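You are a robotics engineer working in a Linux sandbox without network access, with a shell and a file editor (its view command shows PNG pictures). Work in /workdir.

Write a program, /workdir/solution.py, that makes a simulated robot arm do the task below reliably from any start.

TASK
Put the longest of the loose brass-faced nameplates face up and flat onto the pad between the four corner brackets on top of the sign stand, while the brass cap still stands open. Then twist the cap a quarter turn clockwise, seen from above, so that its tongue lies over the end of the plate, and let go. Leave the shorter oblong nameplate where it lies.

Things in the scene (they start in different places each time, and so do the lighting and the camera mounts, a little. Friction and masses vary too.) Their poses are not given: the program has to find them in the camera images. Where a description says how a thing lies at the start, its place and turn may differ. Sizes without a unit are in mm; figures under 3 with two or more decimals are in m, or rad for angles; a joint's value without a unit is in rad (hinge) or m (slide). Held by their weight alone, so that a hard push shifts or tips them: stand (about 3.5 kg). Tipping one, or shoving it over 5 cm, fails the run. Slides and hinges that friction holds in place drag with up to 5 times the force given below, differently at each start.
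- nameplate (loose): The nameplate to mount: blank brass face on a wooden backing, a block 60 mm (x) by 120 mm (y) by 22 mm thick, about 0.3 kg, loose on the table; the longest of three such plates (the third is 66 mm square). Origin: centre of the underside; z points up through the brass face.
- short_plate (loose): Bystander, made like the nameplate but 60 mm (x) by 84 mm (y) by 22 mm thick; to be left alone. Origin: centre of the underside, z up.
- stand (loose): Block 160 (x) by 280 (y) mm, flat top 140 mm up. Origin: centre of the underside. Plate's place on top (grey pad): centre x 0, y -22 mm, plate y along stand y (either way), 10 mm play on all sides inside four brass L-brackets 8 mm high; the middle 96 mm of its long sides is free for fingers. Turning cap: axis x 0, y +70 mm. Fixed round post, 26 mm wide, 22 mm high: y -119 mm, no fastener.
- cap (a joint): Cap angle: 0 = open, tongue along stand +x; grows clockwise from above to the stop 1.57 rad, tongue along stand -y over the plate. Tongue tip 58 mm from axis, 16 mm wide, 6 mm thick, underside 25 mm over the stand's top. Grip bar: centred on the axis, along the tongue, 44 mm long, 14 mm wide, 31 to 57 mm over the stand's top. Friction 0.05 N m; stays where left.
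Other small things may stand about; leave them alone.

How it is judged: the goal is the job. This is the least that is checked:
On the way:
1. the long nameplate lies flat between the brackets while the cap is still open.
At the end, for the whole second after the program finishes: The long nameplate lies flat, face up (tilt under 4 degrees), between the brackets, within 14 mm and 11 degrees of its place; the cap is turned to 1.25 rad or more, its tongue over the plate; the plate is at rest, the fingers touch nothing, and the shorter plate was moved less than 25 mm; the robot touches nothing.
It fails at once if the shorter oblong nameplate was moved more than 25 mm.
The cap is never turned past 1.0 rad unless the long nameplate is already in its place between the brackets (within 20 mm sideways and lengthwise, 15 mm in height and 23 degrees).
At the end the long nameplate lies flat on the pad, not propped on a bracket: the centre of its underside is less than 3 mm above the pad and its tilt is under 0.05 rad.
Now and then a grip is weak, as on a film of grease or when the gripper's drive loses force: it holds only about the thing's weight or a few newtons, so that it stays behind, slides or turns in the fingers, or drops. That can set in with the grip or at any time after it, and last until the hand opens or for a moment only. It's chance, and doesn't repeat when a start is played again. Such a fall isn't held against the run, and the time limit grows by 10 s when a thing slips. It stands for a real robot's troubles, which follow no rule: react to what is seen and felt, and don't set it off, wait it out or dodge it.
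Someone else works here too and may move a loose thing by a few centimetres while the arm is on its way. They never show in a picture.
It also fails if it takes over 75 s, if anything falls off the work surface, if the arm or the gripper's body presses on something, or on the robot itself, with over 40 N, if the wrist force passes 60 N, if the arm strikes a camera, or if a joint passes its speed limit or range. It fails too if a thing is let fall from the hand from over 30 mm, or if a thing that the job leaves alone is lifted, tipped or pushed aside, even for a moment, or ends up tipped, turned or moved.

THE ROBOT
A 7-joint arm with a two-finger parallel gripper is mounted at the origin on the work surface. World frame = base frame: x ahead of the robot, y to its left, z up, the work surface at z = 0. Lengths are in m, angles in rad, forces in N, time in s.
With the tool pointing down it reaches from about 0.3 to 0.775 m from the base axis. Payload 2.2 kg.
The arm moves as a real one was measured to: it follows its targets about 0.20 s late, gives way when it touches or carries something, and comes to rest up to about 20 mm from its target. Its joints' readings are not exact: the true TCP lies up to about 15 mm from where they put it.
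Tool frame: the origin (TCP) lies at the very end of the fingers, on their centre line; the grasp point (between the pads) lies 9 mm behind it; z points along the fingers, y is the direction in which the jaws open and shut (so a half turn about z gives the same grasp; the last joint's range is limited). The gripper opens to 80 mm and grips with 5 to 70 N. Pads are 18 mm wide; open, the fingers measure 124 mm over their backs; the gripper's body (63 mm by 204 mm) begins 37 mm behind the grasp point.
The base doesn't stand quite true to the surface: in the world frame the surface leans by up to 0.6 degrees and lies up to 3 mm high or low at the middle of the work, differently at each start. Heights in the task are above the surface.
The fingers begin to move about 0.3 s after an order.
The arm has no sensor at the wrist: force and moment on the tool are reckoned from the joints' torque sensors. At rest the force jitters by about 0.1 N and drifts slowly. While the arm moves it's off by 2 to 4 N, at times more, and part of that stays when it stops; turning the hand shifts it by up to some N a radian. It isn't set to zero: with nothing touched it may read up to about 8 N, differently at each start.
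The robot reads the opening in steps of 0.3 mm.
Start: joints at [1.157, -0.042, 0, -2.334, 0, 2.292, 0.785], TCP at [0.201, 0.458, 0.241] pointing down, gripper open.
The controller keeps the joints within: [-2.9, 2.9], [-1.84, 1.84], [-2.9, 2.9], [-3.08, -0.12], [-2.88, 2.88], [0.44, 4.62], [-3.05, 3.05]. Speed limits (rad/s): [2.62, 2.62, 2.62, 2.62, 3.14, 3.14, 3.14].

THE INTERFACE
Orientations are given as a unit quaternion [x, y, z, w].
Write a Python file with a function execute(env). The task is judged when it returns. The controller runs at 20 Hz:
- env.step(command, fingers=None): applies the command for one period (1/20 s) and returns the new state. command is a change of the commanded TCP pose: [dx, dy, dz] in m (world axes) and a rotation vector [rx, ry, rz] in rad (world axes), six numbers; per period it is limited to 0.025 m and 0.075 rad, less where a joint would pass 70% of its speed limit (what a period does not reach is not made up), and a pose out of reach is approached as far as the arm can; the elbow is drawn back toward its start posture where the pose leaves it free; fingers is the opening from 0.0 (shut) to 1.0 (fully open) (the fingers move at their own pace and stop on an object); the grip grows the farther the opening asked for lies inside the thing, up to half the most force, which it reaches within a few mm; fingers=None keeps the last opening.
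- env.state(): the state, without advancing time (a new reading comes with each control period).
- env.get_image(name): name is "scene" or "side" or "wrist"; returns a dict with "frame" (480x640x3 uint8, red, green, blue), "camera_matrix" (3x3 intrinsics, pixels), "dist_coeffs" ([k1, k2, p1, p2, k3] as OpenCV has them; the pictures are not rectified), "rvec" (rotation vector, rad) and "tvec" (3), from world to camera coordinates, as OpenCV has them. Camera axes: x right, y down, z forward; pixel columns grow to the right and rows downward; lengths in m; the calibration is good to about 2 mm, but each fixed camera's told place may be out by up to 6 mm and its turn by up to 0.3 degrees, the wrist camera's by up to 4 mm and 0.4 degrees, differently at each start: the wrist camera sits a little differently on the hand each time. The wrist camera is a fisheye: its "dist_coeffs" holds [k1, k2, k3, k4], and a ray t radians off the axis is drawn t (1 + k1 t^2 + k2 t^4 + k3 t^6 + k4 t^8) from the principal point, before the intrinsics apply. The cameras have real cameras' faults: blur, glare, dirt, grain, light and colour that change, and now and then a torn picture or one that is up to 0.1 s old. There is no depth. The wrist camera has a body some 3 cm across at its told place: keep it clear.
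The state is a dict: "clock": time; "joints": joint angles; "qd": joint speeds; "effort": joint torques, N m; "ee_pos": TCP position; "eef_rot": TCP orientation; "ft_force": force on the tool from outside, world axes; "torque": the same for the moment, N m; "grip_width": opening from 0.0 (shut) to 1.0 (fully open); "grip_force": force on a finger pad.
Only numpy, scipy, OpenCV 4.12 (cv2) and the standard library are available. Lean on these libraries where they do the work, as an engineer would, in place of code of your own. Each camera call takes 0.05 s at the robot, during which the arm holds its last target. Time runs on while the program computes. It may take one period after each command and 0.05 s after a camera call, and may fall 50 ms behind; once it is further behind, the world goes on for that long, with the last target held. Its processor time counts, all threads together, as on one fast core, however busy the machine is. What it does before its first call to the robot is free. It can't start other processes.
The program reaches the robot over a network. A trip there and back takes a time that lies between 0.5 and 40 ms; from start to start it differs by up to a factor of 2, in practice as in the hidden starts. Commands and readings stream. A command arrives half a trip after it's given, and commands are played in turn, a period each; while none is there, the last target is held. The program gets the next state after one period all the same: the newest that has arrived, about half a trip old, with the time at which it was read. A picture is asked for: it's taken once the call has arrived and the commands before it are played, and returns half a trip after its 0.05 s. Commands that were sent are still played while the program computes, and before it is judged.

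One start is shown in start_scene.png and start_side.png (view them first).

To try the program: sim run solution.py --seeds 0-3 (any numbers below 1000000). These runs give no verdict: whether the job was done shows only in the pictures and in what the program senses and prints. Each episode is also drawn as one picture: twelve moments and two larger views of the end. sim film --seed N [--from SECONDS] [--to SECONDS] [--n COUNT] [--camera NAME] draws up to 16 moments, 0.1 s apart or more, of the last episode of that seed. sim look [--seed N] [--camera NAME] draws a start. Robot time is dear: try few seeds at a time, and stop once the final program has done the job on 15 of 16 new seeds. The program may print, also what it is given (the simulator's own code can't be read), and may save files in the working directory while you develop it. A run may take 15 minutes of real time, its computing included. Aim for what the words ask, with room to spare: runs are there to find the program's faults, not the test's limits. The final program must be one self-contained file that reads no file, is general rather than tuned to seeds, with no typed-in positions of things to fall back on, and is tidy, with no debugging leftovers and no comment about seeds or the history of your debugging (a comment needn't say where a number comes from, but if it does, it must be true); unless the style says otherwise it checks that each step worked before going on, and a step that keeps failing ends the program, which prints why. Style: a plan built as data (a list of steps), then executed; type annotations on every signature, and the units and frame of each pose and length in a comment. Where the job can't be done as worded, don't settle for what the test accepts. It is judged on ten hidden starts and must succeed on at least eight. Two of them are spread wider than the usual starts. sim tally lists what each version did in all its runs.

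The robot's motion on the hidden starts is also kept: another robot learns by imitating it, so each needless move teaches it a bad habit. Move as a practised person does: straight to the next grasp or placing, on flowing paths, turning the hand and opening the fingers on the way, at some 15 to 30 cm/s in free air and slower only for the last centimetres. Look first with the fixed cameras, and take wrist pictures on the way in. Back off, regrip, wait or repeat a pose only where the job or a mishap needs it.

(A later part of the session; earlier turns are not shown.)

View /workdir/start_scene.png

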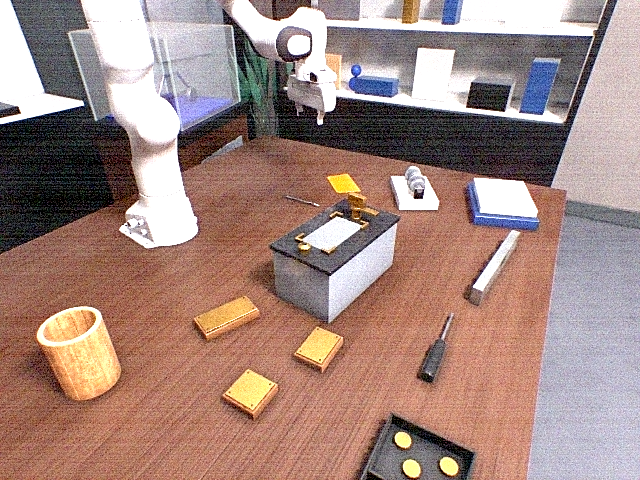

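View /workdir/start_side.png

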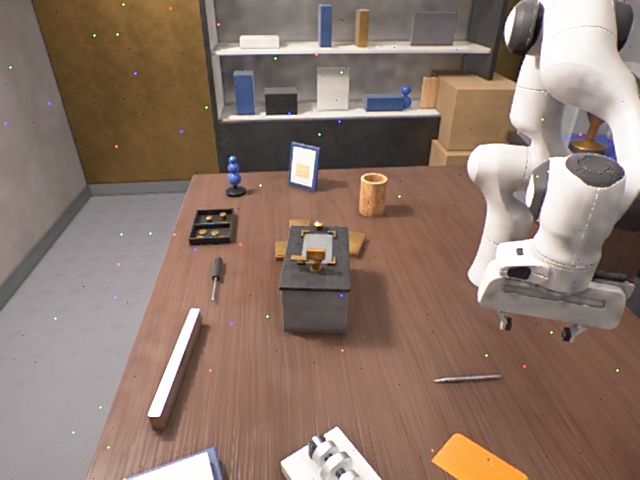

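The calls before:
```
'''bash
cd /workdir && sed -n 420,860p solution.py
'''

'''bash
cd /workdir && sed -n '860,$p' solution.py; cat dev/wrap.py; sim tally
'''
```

```text
        step = change * freedom
        return guess @ pivot @ rigid(step[:3], cv2.Rodrigues(step[3:])[0]) @ frame(z=-pivot[2, 3])

    change = np.zeros(6)
    for window in (0.012, 0.005, 0.002):  # m
        offsets = np.maximum(window * scale, 1.5 + 250 * window)[:, None] * ticks
        strength, pixels, normal, seen = view.edge_strength(outline, moved(change), offsets)
        best = np.argmax(strength * (1 - 0.4 * ticks ** 2), axis=1)
        offset, peak = (values[np.arange(len(best)), best] for values in (offsets, strength))
        trust = seen * (abs(ticks[best]) < 1) * np.maximum(peak, 0) / (abs(peak) + 5)
        nudged = np.array([apply(moved(change + 1e-3 * axis), middles) for axis in np.eye(6)])
        slopes = ((view.pixels(nudged) - pixels) * normal).sum(2).T / 1e-3
        rows = np.vstack([trust[:, None] * slopes, 0.5 * np.eye(6)])
        wanted = np.r_[trust * (offset + slopes @ change), np.zeros(6)]
        change = least_squares(lambda x: rows @ x - wanted, change, jac=lambda x: rows.copy(), loss="soft_l1",
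                               f_scale=0.5, x_scale="jac", ftol=1e-2, max_nfev=10).x
    offsets = np.maximum(0.008 * scale, 3.5)[:, None] * ticks
    strength, _, _, seen = view.edge_strength(outline, moved(change), offsets)
    peak = np.maximum(strength[:, abs(ticks) < 0.35].max(1), 0)
    flank = np.maximum(strength[:, abs(ticks) > 0.75], 0).mean(1)
    support = seen * np.clip((peak - 1.3 * flank) / 6, 0, 1)
    # A group that is out of sight counts as half borne out.
    groups = (np.bincount(outline.labels, support) + 0.25) / (np.bincount(outline.labels, seen) + 0.5)
    return Sighting(moved(change), float(np.exp(np.log(groups).mean())))


def brassiness(colour: Array) -> float:
    """How like brass a colour is (0 to 1); under glare brass may be plain white."""
    red, green, blue = colour
    if green - blue > 0.42 * (red - blue) and blue < 0.8 * green:
        return 1.0
    return 0.8 if green > 240 else 0.5


def appraise(view: View, model: Model, guess: Frame, freedom: Array) -> Sighting:
    """Fit a thing; mark it down if its brass is off colour or broken, or a look-alike fits too."""
    placed, quality = fit(view, model.outline, guess, freedom)
    points = apply(placed, model.brass)
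    pixels = view.pixels(points)
    rows = np.median(view.colours(pixels), axis=1)[view.shows(points, pixels).mean(1) > 0.7]
    if len(rows) == 0:
        return Sighting(placed, 0.9 * quality)
    typical = np.median(rows, axis=0)
    jump = np.linalg.norm(np.diff(rows, axis=0), axis=1).max(initial=0) / (np.linalg.norm(typical) + 1)
    rating = quality * brassiness(typical) * np.clip(1.6 - 4 * jump, 0.4, 1)
    if rating > LIKELY and any(fit(view, rival, placed, freedom).quality > SURE for rival in model.rivals):
        rating /= 2
    return Sighting(placed, rating)


def in_sight(view: View, outline: Outline, placed: Frame) -> float:
    """The share of an outline that the camera can see."""
    points = apply(placed, outline.points[:, 2])
    return float(view.shows(points, view.pixels(points)).mean())


def locate(views: Sequence[View], model: Model, around: Frame, reach: float, freedom: Array) -> Sighting:
    """The best match, at any yaw, within reach (m) of `around`, judged by all views together."""
    yaws = np.arange(0, np.pi if model is PLATE else 2 * np.pi, np.pi / 20)
    best = Sighting(around, 0.0)
    for view in views:
        for guess in search(view, model, around, reach, yaws, 5):
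            if not REACH[0] < np.hypot(*guess[:2, 3]) < REACH[1]:
                continue
            placed, quality = appraise(view, model, guess, freedom)
            if quality < max(0.7 * best.quality, 0.3):
                continue
            opinions, weights = [], []
            for other in views:
                share = in_sight(other, model.outline, placed)
                if other is view or share > 0.6:
                    opinions.append(quality if other is view else appraise(other, model, placed, freedom).quality)
                    weights.append(share ** 2 / np.linalg.norm(other.camera[:3, 3] - placed[:3, 3]) ** 3 + 1e-6)
            quality = float(np.average(opinions, weights=weights))
            if quality > best.quality:
                best = Sighting(placed, quality)
            if quality > SURE:
                return best
        if best.quality > GOOD:
            break
    return best


def cap_angle(view: View, stand: Frame) -> float | None:
    """The cap's angle (rad), or None if the picture does not show it well."""
    angles = np.arange(-0.12, CAP_SHUT + 0.15, 0.06)
    offsets = np.tile([-0.8, 0.0, 0.8], (len(CAP.points), 1))
    scores = []
    for angle in angles:
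        strength, _, _, seen = view.edge_strength(CAP, cap_frame(stand, angle), offsets)
        peak = strength.max(1)
        scores.append((seen * peak / (peak + 20)).sum() / (seen.sum() + 2))
    best = int(np.argmax(scores))
    if in_sight(view, CAP, cap_frame(stand, angles[best])) < 0.6 or scores[best] < np.median(scores) + 0.12:
        return None
    near = slice(max(best - 1, 0), best + 2)
    return float(np.average(angles[near], weights=np.maximum(scores[near] - np.median(scores), 0)))


class Track:
    """Where a thing is thought to be, kept up to date from wrist pictures."""

    def __init__(self, model: Model, placed: Frame, freedom: Array = RESTING) -> None:
        self.model, self.placed, self.freedom = model, placed, freedom
        self.seen_at = -np.inf  # s, clock of the last good sighting
        self.confirmed = False  # whether the wrist camera has told it from its look-alikes
        self.heights: deque[float] = deque(maxlen=3)  # m, world

    def update(self, view: View, clock: float) -> bool:
        """Look for the thing at and near its place; say whether it was found."""
        outline = self.model.outline
        guess = levelled(self.placed) if self.freedom is RESTING else self.placed
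        if in_sight(view, outline, guess) < 0.3:
            return False
        best = fit(view, outline, guess, self.freedom)
        if best.quality < self.model.enough + 0.06:
            nearby = search(view, self.model, guess, 0.06, np.linspace(-0.45, 0.45, 7), 1)[0]
            best = max(best, fit(view, outline, nearby, self.freedom), key=lambda sighting: sighting.quality)
        if best.quality < self.model.enough:
            return False
        if not self.confirmed:
            rivals = [fit(view, rival, best.placed, self.freedom).quality
                      for rival in self.model.rivals if in_sight(view, rival, best.placed) > 0.9]
            if max(rivals, default=0) > SURE:
                return False
            self.confirmed = bool(rivals) or not self.model.rivals
        if self.freedom is RESTING and view.tcp is not None:
            # A level thing that seems to lean shows how far the joints misread the hand's tilt.
            lean = limited(np.cross(best.placed[:3, 2], (0, 0, 1)), 0.04)
            best.placed[:3, 3] += 0.8 * np.cross(lean, best.placed[:3, 3] - view.tcp)
        # A stale picture taken while descending errs in height, so no single picture decides that.
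        self.heights.append(best.placed[2, 3])
        self.placed, self.seen_at = best.placed, clock
        if len(self.heights) == 3:
            self.placed[2, 3] = np.median(self.heights)
        return True


# -------------------------------------------------------------------------------- motion

FREE_SPEED, VERTICAL_SPEED, FINAL_SPEED = 0.26, 0.14, 0.06  # m/s
TURN_SPEED = 1.1  # rad/s
FINAL_STRETCH = 0.02  # m, the end of a descent, taken at FINAL_SPEED
ROUNDING = 0.7  # s over which a path's corners, start and stop are spread
# s; along each axis of a Pose, the hand is at about the mean of its targets this long ago
LAGS = np.array([0.225, 0.205, 0.235, 0.24, 0.24, 0.24])[:, None] + np.linspace(-0.09, 0.09, 5)
# Axes of a Pose on which the arm's bias is made up for. Tilt is left alone: the wrist joints
# stick, so that small corrections of tilt only swing the TCP sideways.
FREE_AXES = np.array([1, 1, 1, 0, 0, 1])
YAW_AXIS = np.array([0, 0, 0, 0, 0, 1])
NO_AXES = np.zeros(6)
PICTURE_GAP = 0.42  # s between wrist pictures on the move
PICTURE_LEAD = 0.045  # s; the target stands still for about twice this during a picture

# Points on the underside of the fingers, gripper body, wrist and camera (m, hand frame).
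HAND_POINTS = np.array(
    [(x, y, 0.0) for x in (-0.01, 0.01) for y in np.linspace(-0.062, 0.062, 5)]
    + [(x, y, 0.046) for x in np.linspace(-0.032, 0.032, 7) for y in np.linspace(-0.102, 0.102, 21)]
    + [(0.048 * np.cos(a), 0.048 * np.sin(a), 0.105) for a in np.arange(12) * np.pi / 6]
    + [(x, y, 0.075) for x in (0.05, 0.085) for y in (0.0, 0.035)])
# Points on the plate's underside (m, plate frame).
PLATE_POINTS = np.array([(x, y, 0.0) for x in (-PLATE_WIDTH / 2, PLATE_WIDTH / 2)
                         for y in np.linspace(-PLATE_LENGTH / 2, PLATE_LENGTH / 2, 5)])


class Arm:
    """Makes the hand follow a reference pose, making up for the arm's sag and friction."""

    def __init__(self, env: Any) -> None:
        self.env = env
        self.pose: Pose = np.zeros(6)  # as the joints read
        self.read(env.state())
        self.reference: Pose = self.pose * FREE_AXES  # where the hand should be
        self.target: Pose = self.reference.copy()  # what the controller was told
        self.bias: Pose = np.zeros(6)  # how far the hand settles from its target
        self.error: Pose = np.zeros(6)  # how far the hand is off its reference, lag aside
        self.opening = MAX_OPENING  # m, as ordered
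        self.history = deque([np.r_[self.clock, self.target, self.reference]], maxlen=24)

    def read(self, state: dict[str, Any]) -> None:
        rotation = Rotation.from_quat(state["eef_rot"]).as_matrix() * (1, -1, -1)
        self.hand: Frame = rigid(state["ee_pos"], rotation)
        azimuth = np.arctan2(self.hand[1, 3], self.hand[0, 3])
        self.pose = to_pose(self.hand, WRIST_ZERO + azimuth - state["joints"][6])
        self.clock: float = state["clock"]
        self.force: Array = np.asarray(state["ft_force"])  # N, world
        self.width: float = state["grip_width"] * MAX_OPENING  # m
        self.squeeze: float = state["grip_force"]  # N

    def move(self, reference: Pose, correct: Array = FREE_AXES) -> None:
        """Command one period. Only the axes flagged in `correct` go on learning their bias."""
        change = reference - self.bias - self.target
        target = self.target + np.r_[limited(change[:3], 0.0245), limited(change[3:], 0.073)]
        turn = Rotation.from_matrix(to_frame(target)[:3, :3] @ to_frame(self.target)[:3, :3].T)
        self.read(self.env.step(np.r_[target[:3] - self.target[:3], turn.as_rotvec()], self.opening / MAX_OPENING))
        if self.clock - PERIOD > self.history[-1][0]:
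            self.history.append(np.r_[self.clock - PERIOD, self.history[-1][1:]])
        self.reference, self.target = reference.copy(), target
        self.history.append(np.r_[self.clock, target, reference])
        times, *columns = np.array(self.history).T
        due = np.array([np.interp(self.clock - lags, times, column).mean()
                        for column, lags in zip(columns, [*LAGS, *LAGS])])
        self.bias += 0.3 * correct * (self.pose - due[:6] - self.bias)
        self.error = self.pose - due[6:]

    def wait(self, until: Callable[[], bool], most: float) -> bool:
        """Hold still until a condition is met, for at most `most` (s); say whether it was."""
        deadline = self.clock + most
        while not until() and self.clock < deadline:
            self.move(self.reference, NO_AXES)
        return until()


class Path:
    """A smooth, timed motion along straight legs between poses."""

    def __init__(self, corners: Sequence[Pose], speeds: Sequence[float]) -> None:
        legs = np.diff(corners, axis=0)
        spans = np.maximum(np.linalg.norm(legs[:, :3], axis=1) / speeds, abs(legs[:, 5]) / TURN_SPEED)
        knots = np.r_[0, np.cumsum(spans + 1e-6)]
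        tick = 0.01  # s
        times = np.arange(-ROUNDING, knots[-1] + ROUNDING + tick, tick)
        window = np.hanning(round(ROUNDING / tick) + 1)
        self.poses = np.array([np.convolve(np.interp(times, knots, column), window / window.sum(), "valid")
                               for column in np.transpose(corners)]).T
        idle = 0.1  # s at either end in which next to no way is made
        self.times = np.arange(len(self.poses)) * tick - idle
        self.duration = self.times[-1] - idle  # s

    def at(self, time: float) -> Pose:
        return np.array([np.interp(time, self.times, column) for column in self.poses.T])


def distance_outside(box: Box, points: Array) -> Array:
    """How far (m) points (..., 3; m, world) lie outside a box, seen from above; negative inside."""
    local = apply(np.linalg.inv(levelled(box.placed)), points)[..., :2]
    beyond = np.maximum(box.low[:2] - local, local - box.high[:2])
    return np.linalg.norm(np.maximum(beyond, 0), axis=-1) + np.minimum(beyond.max(-1), 0)


def route(start: Pose, goal: Pose, rise_to: float, drop: float, body: Array,
          obstacles: Sequence[tuple[Box, float]]) -> Path:
    """Up to rise_to (m, world), over the obstacles on a taut line, and down the last `drop` (m).

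    `body` holds the points (m, hand frame) that must pass each obstacle by its margin (m).
    """
    last = goal + (0, 0, min(FINAL_STRETCH, drop), 0, 0, 0)
    offset = goal - start
    if np.hypot(*offset[:2]) < 0.006 and abs(offset[5]) < 0.1 and start[2] < goal[2] + drop:
        return Path([start, goal], [FINAL_SPEED])
    shares = np.linspace(0, 1, 41)
    line = start + shares[:, None] * offset
    radius = np.hypot(line[:, 0], line[:, 1])
    line[:, :2] *= np.maximum(1, min(0.36, radius[0], radius[-1]) / radius)[:, None]
    floor = np.full(len(line), -1.0)
    floor[[0, -1]] = max(start[2], rise_to), goal[2] + drop
    points = np.array([apply(frame(x, y, 0, yaw), body) for x, y, _, _, _, yaw in line])
    for box, margin in obstacles:
        needed = box.placed[2, 3] + box.high[2] + 0.025 - points[..., 2]
        floor = np.maximum(floor, np.where(distance_outside(box, points) < margin, needed, -1).max(1))
    hull = ConvexHull(np.r_[np.c_[shares, floor], [(0, -2), (1, -2)]]).vertices
    hull = np.sort(hull[hull < len(shares)])
    line[:, 2] = np.interp(shares, shares[hull], floor[hull])
    low = goal + (0, 0, drop, 0, 0, 0)
    return Path([start, *line, low, last, goal], [0.2, *[FREE_SPEED] * len(line), VERTICAL_SPEED, FINAL_SPEED])


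def descend(arm: Arm, path: Path, goal: Callable[[], Pose], gate: float, play: float,
            look: Callable[[], None], ready: Callable[[], bool], check: Callable[[float], bool]) -> bool:
    """Fly a path that ends in a descent, bending it toward goal() as look() improves that.

    The hand only goes lower than `gate` (m) over the goal when ready() holds and it is
    within `play` (m) sideways. check(push) is asked every period, with the upward force (N)
    that has built up below the gate, and ends the motion by returning True. Returns
    False if the hand could not be lined up.
    """
    gate_time = path.times[path.poses[:, 2] > path.poses[-1, 2] + gate].max(initial=0.0)
    shift: Pose = np.zeros(6)
    time, pace, waited, clock, looked_at = 0.0, 1.0 if gate_time > 0 else 0.0, 0.0, arm.clock - PERIOD, arm.clock
    lifts = deque([arm.force[2]], maxlen=8)
    cleared, push = False, 0.0
    while time < path.duration:
        elapsed, clock = min(arm.clock - clock, 3 * PERIOD), arm.clock
        miss = goal() - path.poses[-1] - shift
        shift += np.r_[limited(0.3 * miss[:3], 0.007), limited(0.3 * miss[3:], 0.04)]
        if cleared and np.hypot(*miss[:2]) > 0.012:
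            return False
        at_gate = time >= gate_time - 0.12 and not cleared
        if at_gate:
            off = miss + arm.error
            cleared = ready() and np.hypot(*off[:2]) + 0.04 * abs(off[5]) < play * (1 + waited / 2)
            waited += elapsed
            if waited > 2.5:
                return False
        pace += 0.4 * (float(cleared or not at_gate) - pace)
        time += pace * elapsed
        looking = time < gate_time + 0.25 and clock - looked_at > PICTURE_GAP - PERIOD
        arm.move(path.at(time + looking * pace * PICTURE_LEAD) + shift, FREE_AXES if push < 2.5 else NO_AXES)
        if time < gate_time + 0.2:
            lifts.append(arm.force[2])
        push = arm.force[2] - np.median(lifts) if cleared else 0.0
        if check(push):
            break
        if looking:
            looked_at = clock
            look()
    return True


def fly(arm: Arm, path: Path) -> None:
    """Follow a path through free air."""
    started = arm.clock - PERIOD
    while arm.clock - started < path.duration:
        arm.move(path.at(arm.clock - started))


# ------------------------------------------------------------------------------- the job

GRASP_HEIGHT = 0.007  # m, TCP over the plate's underside
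CAP_GRASP_HEIGHT = 0.039  # m, TCP over the stand's top
CAP_OPENING = 0.044  # m
SQUEEZE = 0.010  # m, how far inside a thing the jaws are ordered
OVERTRAVEL = 0.009  # m, how far below the pad the plate is aimed, to feel it land
OVERTURN = 0.02  # rad past the cap's stop, for the play in wrist and grip
LOOKOUT_HEIGHT = 0.29  # m, world
LEAST_ROOM = 0.0  # m between hand and stand for a grasp to be tried
CREEP = 0.0025  # m that the hand creeps away from the base as a descent comes to rest
FRESH = 0.9  # s for which a sighting is relied on
BUMP = 8.0  # N upward that means the hand has run into something


def raised(pose: Pose, height: float) -> Pose:
    """The pose moved up by height (m)."""
    return pose + (0, 0, height, 0, 0, 0)


def upright(position: Array, yaw: float) -> Pose:
    """The hand pointing straight down at position (m, world), turned to yaw (rad)."""
    return np.r_[position, 0, 0, yaw]


def allow_for_creep(pose: Pose) -> Pose:
    """Where to aim a descent for it to end at this pose."""
    return pose - np.r_[CREEP * pose[:2] / np.hypot(*pose[:2]), 0, 0, 0, 0]


class Job:
    """What is known of the scene, and the actions that the plan is made of."""

    def __init__(self, env: Any) -> None:
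        self.env = env
        self.arm = Arm(env)
        self.mount: Frame = relative(self.arm.hand, View(env.get_image("wrist"), True).camera)  # in the hand frame
        self.first_views = self.fixed_views()
        self.stand: Track | None = None
        self.plate: Track | None = None
        self.held: Frame | None = None  # the plate in the hand frame, while it is held
        self.put_down = False  # the plate was let go on the pad
        self.seated = False  # and has since been seen between the brackets
        self.cap_angle = 0.0  # rad

    # Seeing

    def fixed_views(self) -> list[View]:
        return [View(self.env.get_image(name), False) for name in ("scene", "side")]

    def wrist_view(self) -> tuple[View, Frame]:
        """A wrist picture, and the hand's frame that goes with it."""
        view = View(self.env.get_image("wrist"), True)
        hand = view.camera @ np.linalg.inv(self.mount)
        view.blockers, view.tcp = gripper_boxes(hand, self.arm.width), hand[:3, 3]
        return view, hand

    def plate_on_pad(self, slack: float = 0.002) -> bool:
        """Whether the plate's whole underside lies inside the brackets, down on the pad, give or take slack (m)."""
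        rim = apply(relative(self.stand.placed, self.plate.placed), PLATE_POINTS) - (0, PAD_Y, 0)
        return bool((abs(rim[:, :2]) < np.add(BRACKET_HALF, slack)).all() and abs(rim[:, 2].mean()) < 0.006 + slack)

    def spot_plate(self, near: Array, reach: float) -> Sighting:
        """Search a wrist picture for the plate: on the stand, or within reach (m) of x, y (m, world)."""
        view, hand = self.wrist_view()
        self.stand.update(view, self.arm.clock)
        top = levelled(self.stand.placed)
        view.blockers.append(stand_box(top, -0.004))
        surfaces = [(frame(*near, top[2, 3] - STAND_HEIGHT), reach)]
        if hand[2, 3] > top[2, 3]:
            surfaces.insert(0, (top @ frame(z=0.004), 0.15))
        best = Sighting(top, 0.0)
        for surface, span in surfaces:
            found = locate([view], PLATE, surface, span, PROPPED)
            lowest = apply(found.placed, PLATE_POINTS)[:, 2].min() - surface[2, 3]
            if found.quality > best.quality and abs(lowest) < 0.015:
                best = found
            if best.quality > SURE:
                break
        return best

    def follow_held_plate(self, view: View, hand: Frame) -> None:
        """Update how the plate sits between the jaws, where it may have slid or turned."""
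        for slide, pitch in ((0, 0), (0, 0.22), (0, -0.22), (0.02, 0), (-0.02, 0), (0, 0.45), (0, -0.45)):
            slip = frame(z=0.009) @ to_frame(np.array([slide, 0, 0, 0, pitch, 0])) @ frame(z=-0.009)
            placed, quality = fit(view, PLATE.outline, hand @ slip @ self.held, HELD)
            if quality > GOOD:
                self.held = relative(hand, placed)
                return

    def inspect_stand(self, slack: float) -> tuple[bool | None, float | None]:
        """From one wrist picture: whether the plate is seated, and the cap's angle (rad); None if unseen."""
        view, _ = self.wrist_view()
        gripper = view.blockers
        view.blockers = [*gripper, plate_box(self.plate.placed, 0.003)]
        if not self.stand.update(view, self.arm.clock):
            return None, None
        view.blockers = gripper
        angle = cap_angle(view, self.stand.placed)
        view.blockers = [*gripper, *cap_boxes(cap_frame(self.stand.placed, angle or self.cap_angle))]
        return self.plate_on_pad(slack) if self.plate.update(view, self.arm.clock) else None, angle

    # Choosing poses

    def grasp(self, near_yaw: float) -> tuple[Pose, float]:
        """The most central grasp of the plate near a yaw (rad) that clears the stand, and its room (m)."""
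        plate, block = self.plate.placed, stand_box(self.stand.placed)
        yaw = near_yaw + wrap(yaw_of(plate) + np.pi / 2 - near_yaw, np.pi)
        options = []
        for slide in sorted(np.linspace(-0.032, 0.032, 17), key=abs):
            middle = apply(plate, np.array([0, slide, PLATE_THICKNESS / 2]))
            pose = raised(upright(middle, yaw), GRASP_HEIGHT - PLATE_THICKNESS / 2)
            points = apply(to_frame(pose), HAND_POINTS)
            below_top = points[points[:, 2] < block.placed[2, 3] - 0.005]
            options.append((pose, distance_outside(block, below_top).min(initial=1.0)))
            if options[-1][1] > 0.016 - 0.2 * abs(slide):
                break
        return max(options, key=lambda option: option[1])

    def choose_yaw(self, stage: str) -> float:
        """The hand's yaw (rad) for the stage "grasp", "place" or "cap".

        Each can be done two ways round. The stages ahead are chosen together, for little
        turning within the last joint's range, room beside the stand and a view of the tongue.
        """
```

```text
        """
        cap = cap_frame(self.stand.placed, self.cap_angle)

        def ways(placed: Frame, angle: float, sweep: float = 0.0) -> list[float]:
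            """Yaws at `angle` (rad) to a frame, give or take half turns, that leave room to sweep (rad)."""
            straight = WRIST_ZERO + np.arctan2(placed[1, 3], placed[0, 3])
            yaws = yaw_of(placed) + angle + np.pi * np.arange(-3, 4)
            return [yaw for yaw in yaws if max(abs(straight - yaw), abs(straight - yaw + sweep)) < WRIST_LIMIT]

        def cost(choice: Sequence[tuple[float, float]]) -> float:
            yaws, penalties = np.transpose(choice)
            return abs(np.diff(yaws, prepend=self.arm.reference[5])).sum() + penalties.sum()

        stages = [[(yaw, 0.5 * (np.cos(yaw - yaw_of(cap)) < 0)) for yaw in ways(cap, 0, CAP_SHUT - self.cap_angle)]]
        if stage != "cap":
            stages.insert(0, [(yaw, 0.0) for yaw in ways(self.stand.placed, np.pi / 2)])
        if stage == "grasp":
            stages.insert(0, [(yaw, np.interp(self.grasp(yaw)[1], (-0.1, 0, 0.01, 0.03, 0.05), (140, 40, 12, 5, 0)))
                              for yaw in ways(self.plate.placed, np.pi / 2)])
        return min(product(*stages), key=cost)[0][0]

    def obstacles(self) -> list[tuple[Box, float]]:
        """The stand and its cap, each with the sideways margin (m) to pass it by."""
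        stand = self.stand.placed
        if not self.stand.confirmed:
            return [(stand_box(stand, BAR_TOP + 0.005), 0.04)]
        return [(stand_box(stand, POST_HEIGHT), 0.03),
                *[(box, 0.012) for box in cap_boxes(cap_frame(stand, self.cap_angle))]]

    # Small moves

    def lift(self, height: float) -> None:
        """Raise the hand straight up by height (m)."""
        start = self.arm.reference
        fly(self.arm, Path([start, raised(start, height + max(0.0, self.arm.error[2]))], [0.2]))

    def rise_to_look(self, over: Array, yaw: float) -> None:
        """Take the wrist camera high over x, y (m, world), with the hand at yaw (rad)."""
        start, goal = self.arm.reference, upright(np.r_[over, LOOKOUT_HEIGHT], yaw)
        clear = raised(start, max(0.0, LOOKOUT_HEIGHT - 0.04 - start[2]))
        fly(self.arm, Path([start, clear, goal], [FREE_SPEED] * 2))
        self.arm.wait(lambda: np.linalg.norm(self.arm.pose[:3] - goal[:3]) < 0.012, 0.4)

    def grip(self, width: float) -> bool:
        """Close on something `width` (m) wide; say whether it is held firmly."""
        arm = self.arm
        arm.opening = width - SQUEEZE
        return arm.wait(lambda: arm.squeeze > 15 and abs(arm.width - width) < 0.003, 1.2)

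    def release(self, opening: float) -> None:
        """Open the jaws toward `opening` (m) and return once they have let go."""
        arm = self.arm
        loose = min(arm.width + 0.001, opening - 0.001)
        arm.opening = opening
        if not arm.wait(lambda: arm.width > loose, 1.5):
            raise Mishap("the jaws did not open")

    # The plan's actions

    def find_stand(self) -> None:
        work_area = frame(0.45, 0, STAND_HEIGHT)
        if self.stand is None:
            placed, quality = locate(self.first_views, STAND, work_area, 0.4, LEVEL)
        else:
            self.rise_to_look(self.arm.reference[:2], self.arm.reference[5])
            view, hand = self.wrist_view()
            if self.held is not None:
                view.blockers.append(plate_box(hand @ self.held, 0.002))
            placed, quality = locate([view], STAND, levelled(self.stand.placed), 0.25, RESTING)
            if quality < LIKELY:
                placed, quality = locate(self.fixed_views(), STAND, work_area, 0.4, LEVEL)
        if quality < 0.4:
            self.first_views = self.fixed_views()
            raise StandAstray("no camera shows the stand")
        self.stand = Track(STAND, placed)

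    def find_plate(self) -> None:
        arm, stand = self.arm, self.stand.placed
        arm.opening = MAX_OPENING
        if self.plate is None:
            for view in self.first_views:
                view.blockers = [stand_box(stand)]
            placed, quality = locate(self.first_views, PLATE, frame(0.45), 0.6, LEVEL)
            if quality > LIKELY:
                self.plate = Track(PLATE, placed)
                return
        else:
            arm.wait(lambda: arm.width > MAX_OPENING - 0.004, 1.0)
            last = self.plate.placed[:2, 3]
            for height in (0.0, 0.08):
                if height:
                    self.lift(height)
                if self.adopt_plate(self.spot_plate(last, 0.2)):
                    return
        # Look over the whole work area, from one side of the stand and then from the other.
        for side in (-1, 1):
            spot = apply(stand, np.array([0, side * 0.22, 0]))[:2]
            self.rise_to_look(spot * np.clip(np.hypot(*spot), 0.4, 0.6) / np.hypot(*spot), 0.0)
            if self.adopt_plate(self.spot_plate(spot, 0.45)):
                return
        raise PlateAstray("no camera shows the long plate lying face up")

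    def adopt_plate(self, sighting: Sighting) -> bool:
        """Take a wrist sighting as the plate's place if it is good enough; say whether it was."""
        if sighting.quality < GOOD:
            return False
        self.plate = Track(PLATE, sighting.placed, PROPPED)
        self.put_down = self.plate_on_pad()
        return True

    def reach_plate(self) -> None:
        arm, plate = self.arm, self.plate
        goal, room = self.grasp(self.choose_yaw("grasp"))
        if room < LEAST_ROOM:
            raise PlateAstray("the plate lies too close to the stand to be grasped")
        misses = 0

        def look() -> None:
            nonlocal goal, misses
            near = np.linalg.norm(arm.pose[:3] - goal[:3]) < 0.33
            new_stand = not self.stand.confirmed and np.hypot(*(arm.hand - self.stand.placed)[:2, 3]) < 0.33
            if not (near or new_stand):
                return
            view, _ = self.wrist_view()
            if new_stand and in_sight(view, STAND.outline, self.stand.placed) > 0.85:
                self.stand.update(view, arm.clock)
            view.blockers.append(stand_box(self.stand.placed, -0.004))
            if near and plate.update(view, arm.clock):
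                misses = 0
                goal, room = self.grasp(goal[5])
                if room < LEAST_ROOM:
                    raise Mishap("the plate now lies too close to the stand for this grasp")
            elif near and in_sight(view, PLATE.outline, plate.placed) > 0.9:
                misses += 1
                if misses > 2:
                    raise PlateAstray("the long plate is not where it was seen")

        def check(push: float) -> bool:
            if push > BUMP and arm.pose[2] > goal[2] + 0.008:
                arm.opening = MAX_OPENING
                self.lift(0.04)
                raise PlateAstray("a finger landed on something")
            if arm.reference[2] < goal[2] + 0.004:
                arm.opening = PLATE_WIDTH - SQUEEZE  # the fingers start to move as the hand arrives
            return push > BUMP

        path = route(arm.reference, goal, goal[2] + 0.045, 0.08, HAND_POINTS, self.obstacles())
        if not descend(arm, path, lambda: allow_for_creep(goal), 0.032, 0.005, look,
                       lambda: plate.confirmed and arm.clock - plate.seen_at < FRESH, check):
            raise PlateAstray("could not line up over the plate")

    def grip_plate(self) -> None:
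        if not self.grip(PLATE_WIDTH):
            raise PlateAstray(f"no firm grip: {self.arm.width * 1000:.0f} mm at {self.arm.squeeze:.0f} N")
        along, _, below = relative(self.arm.hand, self.plate.placed)[:3, 3]
        self.held = frame(along, 0, below, np.pi / 2)

    def set_plate_down(self) -> None:
        arm, stand = self.arm, self.stand
        yaw = self.choose_yaw("place")
        middle = np.array([0, 0, PLATE_THICKNESS / 2])  # m, plate frame
        pushed = 0.0  # N
        stand.heights.clear()

        def flat() -> Pose:
            """The hand's pose with the plate flat in its place."""
            aligned = yaw + wrap(yaw_of(stand.placed) + np.pi / 2 - yaw, np.pi)
            pose = upright(apply(stand.placed, middle + (0, PAD_Y, 0)), aligned)
            pose[:3] -= to_frame(pose)[:3, :3] @ apply(self.held, middle)
            return pose

        def droop() -> float:
            """How far (m) the plate's low end hangs down if it has turned between the jaws."""
            return max(0.0, abs(self.held[2, 1]) * PLATE_LENGTH / 2 - 0.004)

        def goal() -> Pose:
            return allow_for_creep(raised(flat(), droop() - OVERTRAVEL))

        def look() -> None:
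            if np.hypot(*(arm.pose - goal())[:2]) < 0.22:
                view, hand = self.wrist_view()
                self.follow_held_plate(view, hand)
                view.blockers.append(plate_box(hand @ self.held, 0.002))
                stand.update(view, arm.clock)

        def landed(push: float) -> bool:
            nonlocal pushed
            pushed, height = push, arm.pose[2] - flat()[2]
            if arm.width < PLATE_WIDTH - 0.005:
                self.plate.placed, self.held = arm.hand @ self.held, None
                raise PlateAstray("the plate slipped out of the jaws")
            if push > BUMP and height > droop() + 0.0065:
                self.lift(0.03)
                raise Mishap("the plate came down on something beside the pad")
            return push > (3 if height < 0.005 else 1.5 * BUMP)

        body = np.r_[HAND_POINTS, apply(self.held, PLATE_POINTS)]
        path = route(arm.reference, goal(), min(arm.reference[2] + 0.04, goal()[2] + 0.06), 0.07,
                     body, self.obstacles())
        if not descend(arm, path, goal, 0.033, 0.0045, look, lambda: arm.clock - stand.seen_at < FRESH, landed):
            raise StandAstray("could not line up over the pad")
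        unloaded = arm.force[2] - pushed
        while not landed(arm.force[2] - unloaded):
            if arm.reference[2] < flat()[2] - 0.035:
                raise StandAstray("the plate did not meet the pad")
            arm.move(raised(arm.reference, -0.04 * PERIOD), NO_AXES)
        # A light pressure stays on, so that the plate does not slide while the jaws start to open.
        arm.reference[2] = arm.pose[2] - OVERTRAVEL

    def release_plate(self) -> None:
        self.release(MAX_OPENING)
        self.plate = Track(PLATE, levelled(self.arm.hand @ self.held))
        self.plate.confirmed = True
        self.plate.heights = deque(maxlen=1)
        self.held, self.put_down = None, True

    def reach_cap(self) -> None:
        arm, stand = self.arm, self.stand
        yaw = self.choose_yaw("cap")
        angles: list[float] = []  # rad
        doubts = 0

        def goal() -> Pose:
            cap = cap_frame(stand.placed, self.cap_angle)
            return upright(apply(cap, np.array([0, 0, CAP_GRASP_HEIGHT])), yaw + wrap(yaw_of(cap) - yaw, np.pi))

        def look() -> None:
            nonlocal doubts
            if arm.pose[2] < stand.placed[2, 3] + PLATE_THICKNESS:
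                return
            seated, angle = self.inspect_stand(0.002)
            if angle is not None:
                angles.append(angle)
                self.cap_angle = float(np.median(angles[-3:]))
            if seated is not None:
                self.seated, doubts = seated, 0 if seated else doubts + 1
            if doubts == 2:
                self.put_down = False
                raise PlateAstray("the plate does not lie between the brackets")

        def check(push: float) -> bool:
            height = arm.pose[2] - goal()[2]
            if push > BUMP and height > 0.007:
                arm.opening = CAP_OPENING
                self.lift(0.03)
                raise Mishap("a finger landed on the cap")
            if height > 0.02:
                arm.opening = CAP_OPENING
            if arm.opening == CAP_OPENING and self.seated and angles and arm.reference[2] < goal()[2] + 0.008:
                arm.opening = BAR_WIDTH - SQUEEZE  # the fingers start to move as the hand arrives
            return push > BUMP

        path = route(arm.reference, goal(), goal()[2] + 0.005, 0.048, HAND_POINTS, self.obstacles())
        if descend(arm, path, goal, 0.028, 0.004, look,
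                   lambda: self.seated and bool(angles) and arm.clock - stand.seen_at < FRESH, check):
            return
        if self.seated or arm.clock - stand.seen_at > FRESH:
            raise StandAstray("could not line up over the cap")
        self.put_down = False
        raise PlateAstray("the plate is not seen between the brackets")

    def turn_cap(self) -> None:
        arm = self.arm
        if not self.grip(BAR_WIDTH):
            felt = f"{arm.width * 1000:.0f} mm at {arm.squeeze:.0f} N"
            self.release(CAP_OPENING)
            raise Mishap(f"no firm grip on the cap: {felt}")
        start = arm.reference.copy()
        expected = start[5] - (CAP_SHUT - self.cap_angle)
        shut = expected + wrap(yaw_of(cap_frame(self.stand.placed, CAP_SHUT + OVERTURN)) - expected, np.pi)
        path = Path([start, np.r_[start[:5], shut]], [FINAL_SPEED])
        started, free, give = arm.clock - PERIOD, arm.force.copy(), np.zeros(6)
        while arm.clock - started < path.duration + 0.5 and arm.pose[5] > shut + 0.04:
            # Yield to sideways force, so that the hand turns about the cap's own axis.
            strain = (arm.force - free)[:2]
            give[:2] += 1e-4 * (strain - limited(strain, 5.0))
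            arm.move(path.at(arm.clock - started) + give, YAW_AXIS)
            if arm.width > BAR_WIDTH + 0.008:  # the bar stays behind and pries the jaws apart
                arm.reference[5] = arm.pose[5]
                break
        self.cap_angle = float(np.clip(CAP_SHUT - (arm.pose[5] - shut), 0, CAP_SHUT))

    def let_go_and_check(self) -> None:
        self.release(CAP_OPENING)
        self.lift(0.07)
        angle, doubts = None, 0
        for _ in range(4):
            seated, seen = self.inspect_stand(0.007)
            angle, doubts = seen or angle, doubts + (seated is False)
            if angle is not None and angle > CAP_SHUT - 0.15 and seated is not False:
                self.cap_angle = angle
                return
        if angle is None:
            raise StandAstray("the cap is not to be seen")
        self.cap_angle = angle
        raise Mishap("the plate has left its place" if doubts > 2 else f"the cap stands at only {angle:.2f} rad")


class Step(NamedTuple):
    name: str
    action: Callable[[Job], None]
    needed: Callable[[Job], bool]
    retry_from: str  # where to go on after a mishap that leaves the plate and stand in place


def always(job: Job) -> bool:
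    return True


def plate_loose(job: Job) -> bool:
    return job.held is None and not job.put_down


def plate_held(job: Job) -> bool:
    return job.held is not None


PLAN: list[Step] = [
    Step("find the stand", Job.find_stand, always, "find the stand"),
    Step("find the plate", Job.find_plate, plate_loose, "find the plate"),
    Step("reach for the plate", Job.reach_plate, plate_loose, "reach for the plate"),
    Step("grip the plate", Job.grip_plate, plate_loose, "find the plate"),
    Step("set the plate down", Job.set_plate_down, plate_held, "set the plate down"),
    Step("release the plate", Job.release_plate, plate_held, "release the plate"),
    Step("reach for the cap", Job.reach_cap, always, "reach for the cap"),
    Step("turn the cap", Job.turn_cap, always, "reach for the cap"),
    Step("let go and check", Job.let_go_and_check, always, "reach for the cap"),
]
RESTART: dict[type[Mishap], str] = {PlateAstray: "find the plate", StandAstray: "find the stand"}
ATTEMPTS = 4  # per step


def execute(env: Any) -> None:
    job = Job(env)
    names = [step.name for step in PLAN]
    failures: Counter[str] = Counter()
    index = 0
    while index < len(PLAN):
        step = PLAN[index]
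        index += 1
        try:
            if step.needed(job):
                step.action(job)
        except Mishap as mishap:
            failures[step.name] += 1
            print(f"{job.arm.clock:.1f} s, {step.name}: {mishap}")
            if failures[step.name] == ATTEMPTS:
                print(f"Giving up: '{step.name}' failed {ATTEMPTS} times.")
                return
            index = names.index(RESTART.get(type(mishap), step.retry_from))
    print(f"Done at {job.arm.clock:.1f} s: plate between the brackets, cap at {job.cap_angle:.2f} rad.")
import cv2,sys,pickle,time,traceback,numpy as np
sys.path.insert(0,'/workdir')
import solution as S
np.set_printoptions(precision=1,suppress=True,linewidth=200)
class Rec:
    def __init__(s,env): s.env=env;s.log=[];s.ims=[];s.job=None;s.phase='';s.ev=[]
    def state(s): return s.env.state()
    def step(s,c,f=None):
        st=s.env.step(c,f);a=s.job.arm
        s.log.append((s.phase,st,a.reference.copy(),a.target.copy(),a.bias.copy(),a.error.copy(),f));return st
    def get_image(s,n):
        im=s.env.get_image(n);j=s.job
        s.ims.append((n,dict(im,),s.phase,j and dict(clock=j.arm.clock,width=j.arm.width,mount=j.mount,held=j.held,cap=j.cap_angle,stand=j.stand and j.stand.placed.copy(),plate=j.plate and j.plate.placed.copy())));return im
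def execute(env):
    r=Rec(env);init=S.Job.__init__
    def i2(j,e): init(j,e);r.job=j
    S.Job.__init__=i2
    def w(st):
        def f(j):
            r.phase=st.name;r.ev.append((j.arm.clock,st.name));st.action(j)
        return st._replace(action=f)
    S.PLAN[:]=[w(s) for s in S.PLAN]
    fit=S.fit
    def fit2(v,o,g,fr):
        x=fit(v,o,g,fr);p=S.to_pose(x.placed)
        r.ev.append((r.job.arm.clock,f"   {'plate' if o is S.PLATE.outline else 'stand' if o is S.STAND.outline else 'rival'} q={x.quality:.2f}",p));return x
    S.fit=fit2
    ca=S.cap_angle
    def ca2(v,s):
        a=ca(v,s);r.ev.append((r.job.arm.clock,f'   cap {a}'));return a
    S.cap_angle=ca2
    try: S.execute(r)
    except Exception: print(traceback.format_exc())
    k=f"{int(abs(r.ims[1][1]['tvec'][0])*1e7)}"
    j=r.job
    if j.plate: 
        p=S.to_pose(S.relative(j.stand.placed,j.plate.placed));print('rel',(p[:3]-(0,S.PAD_Y,0))*1e3,np.degrees(p[3:]))
    out=[]
    for ph in ('reach for the plate','set the plate down','reach for the cap'):
        L=[l for l in r.log if l[0]==ph]
        if L: out.append(f"{L[-1][5][:3]*1e3} worst{max(np.hypot(*l[5][:2]) for l in L[-10:])*1e3:.1f} slow{sum(np.linalg.norm(a[2][:3]-b[2][:3])<.0007 for a,b in zip(L[8:-6],L[9:]))}")
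    print('err',*out)
    print('log',k,' '.join(f'{e[0]:.1f}' for e in r.ev if e[1][0]!=' '))
    [m[1].update(frame=cv2.imencode('.jpg',m[1]['frame'],[1,96])[1]) for m in r.ims]
    pickle.dump((r.log,r.ims,r.ev),open(f'/workdir/data/run_{k}.pkl','wb'))
version 1, dev/grab.py: 1 runs, on seeds 0; peak wrist force 0 N, highest fall 0 mm, largest shift of a thing to be left alone 0 mm
version 2, dev/grab.py: 15 runs, on seeds 1-15; peak wrist force 0 N, highest fall 0 mm, largest shift of a thing to be left alone 0 mm
version 3, dev/fly.py: 3 runs, on seeds 0,3,11; peak wrist force 3 N, highest fall 0 mm, largest shift of a thing to be left alone 0 mm
version 4, dev/grab.py: 24 runs, on seeds 16-39; peak wrist force 0 N, highest fall 0 mm, largest shift of a thing to be left alone 0 mm
version 5, dev/wrap.py: 9 runs, on seeds 0-8; peak wrist force 20 N, highest fall 1 mm, largest shift of a thing to be left alone 0 mm
version 6, dev/wrap.py: 16 runs, on seeds 0-1,4,7,9-20; peak wrist force 12 N, highest fall 1 mm, largest shift of a thing to be left alone 0 mm
The program as it stands hasn't run.
```

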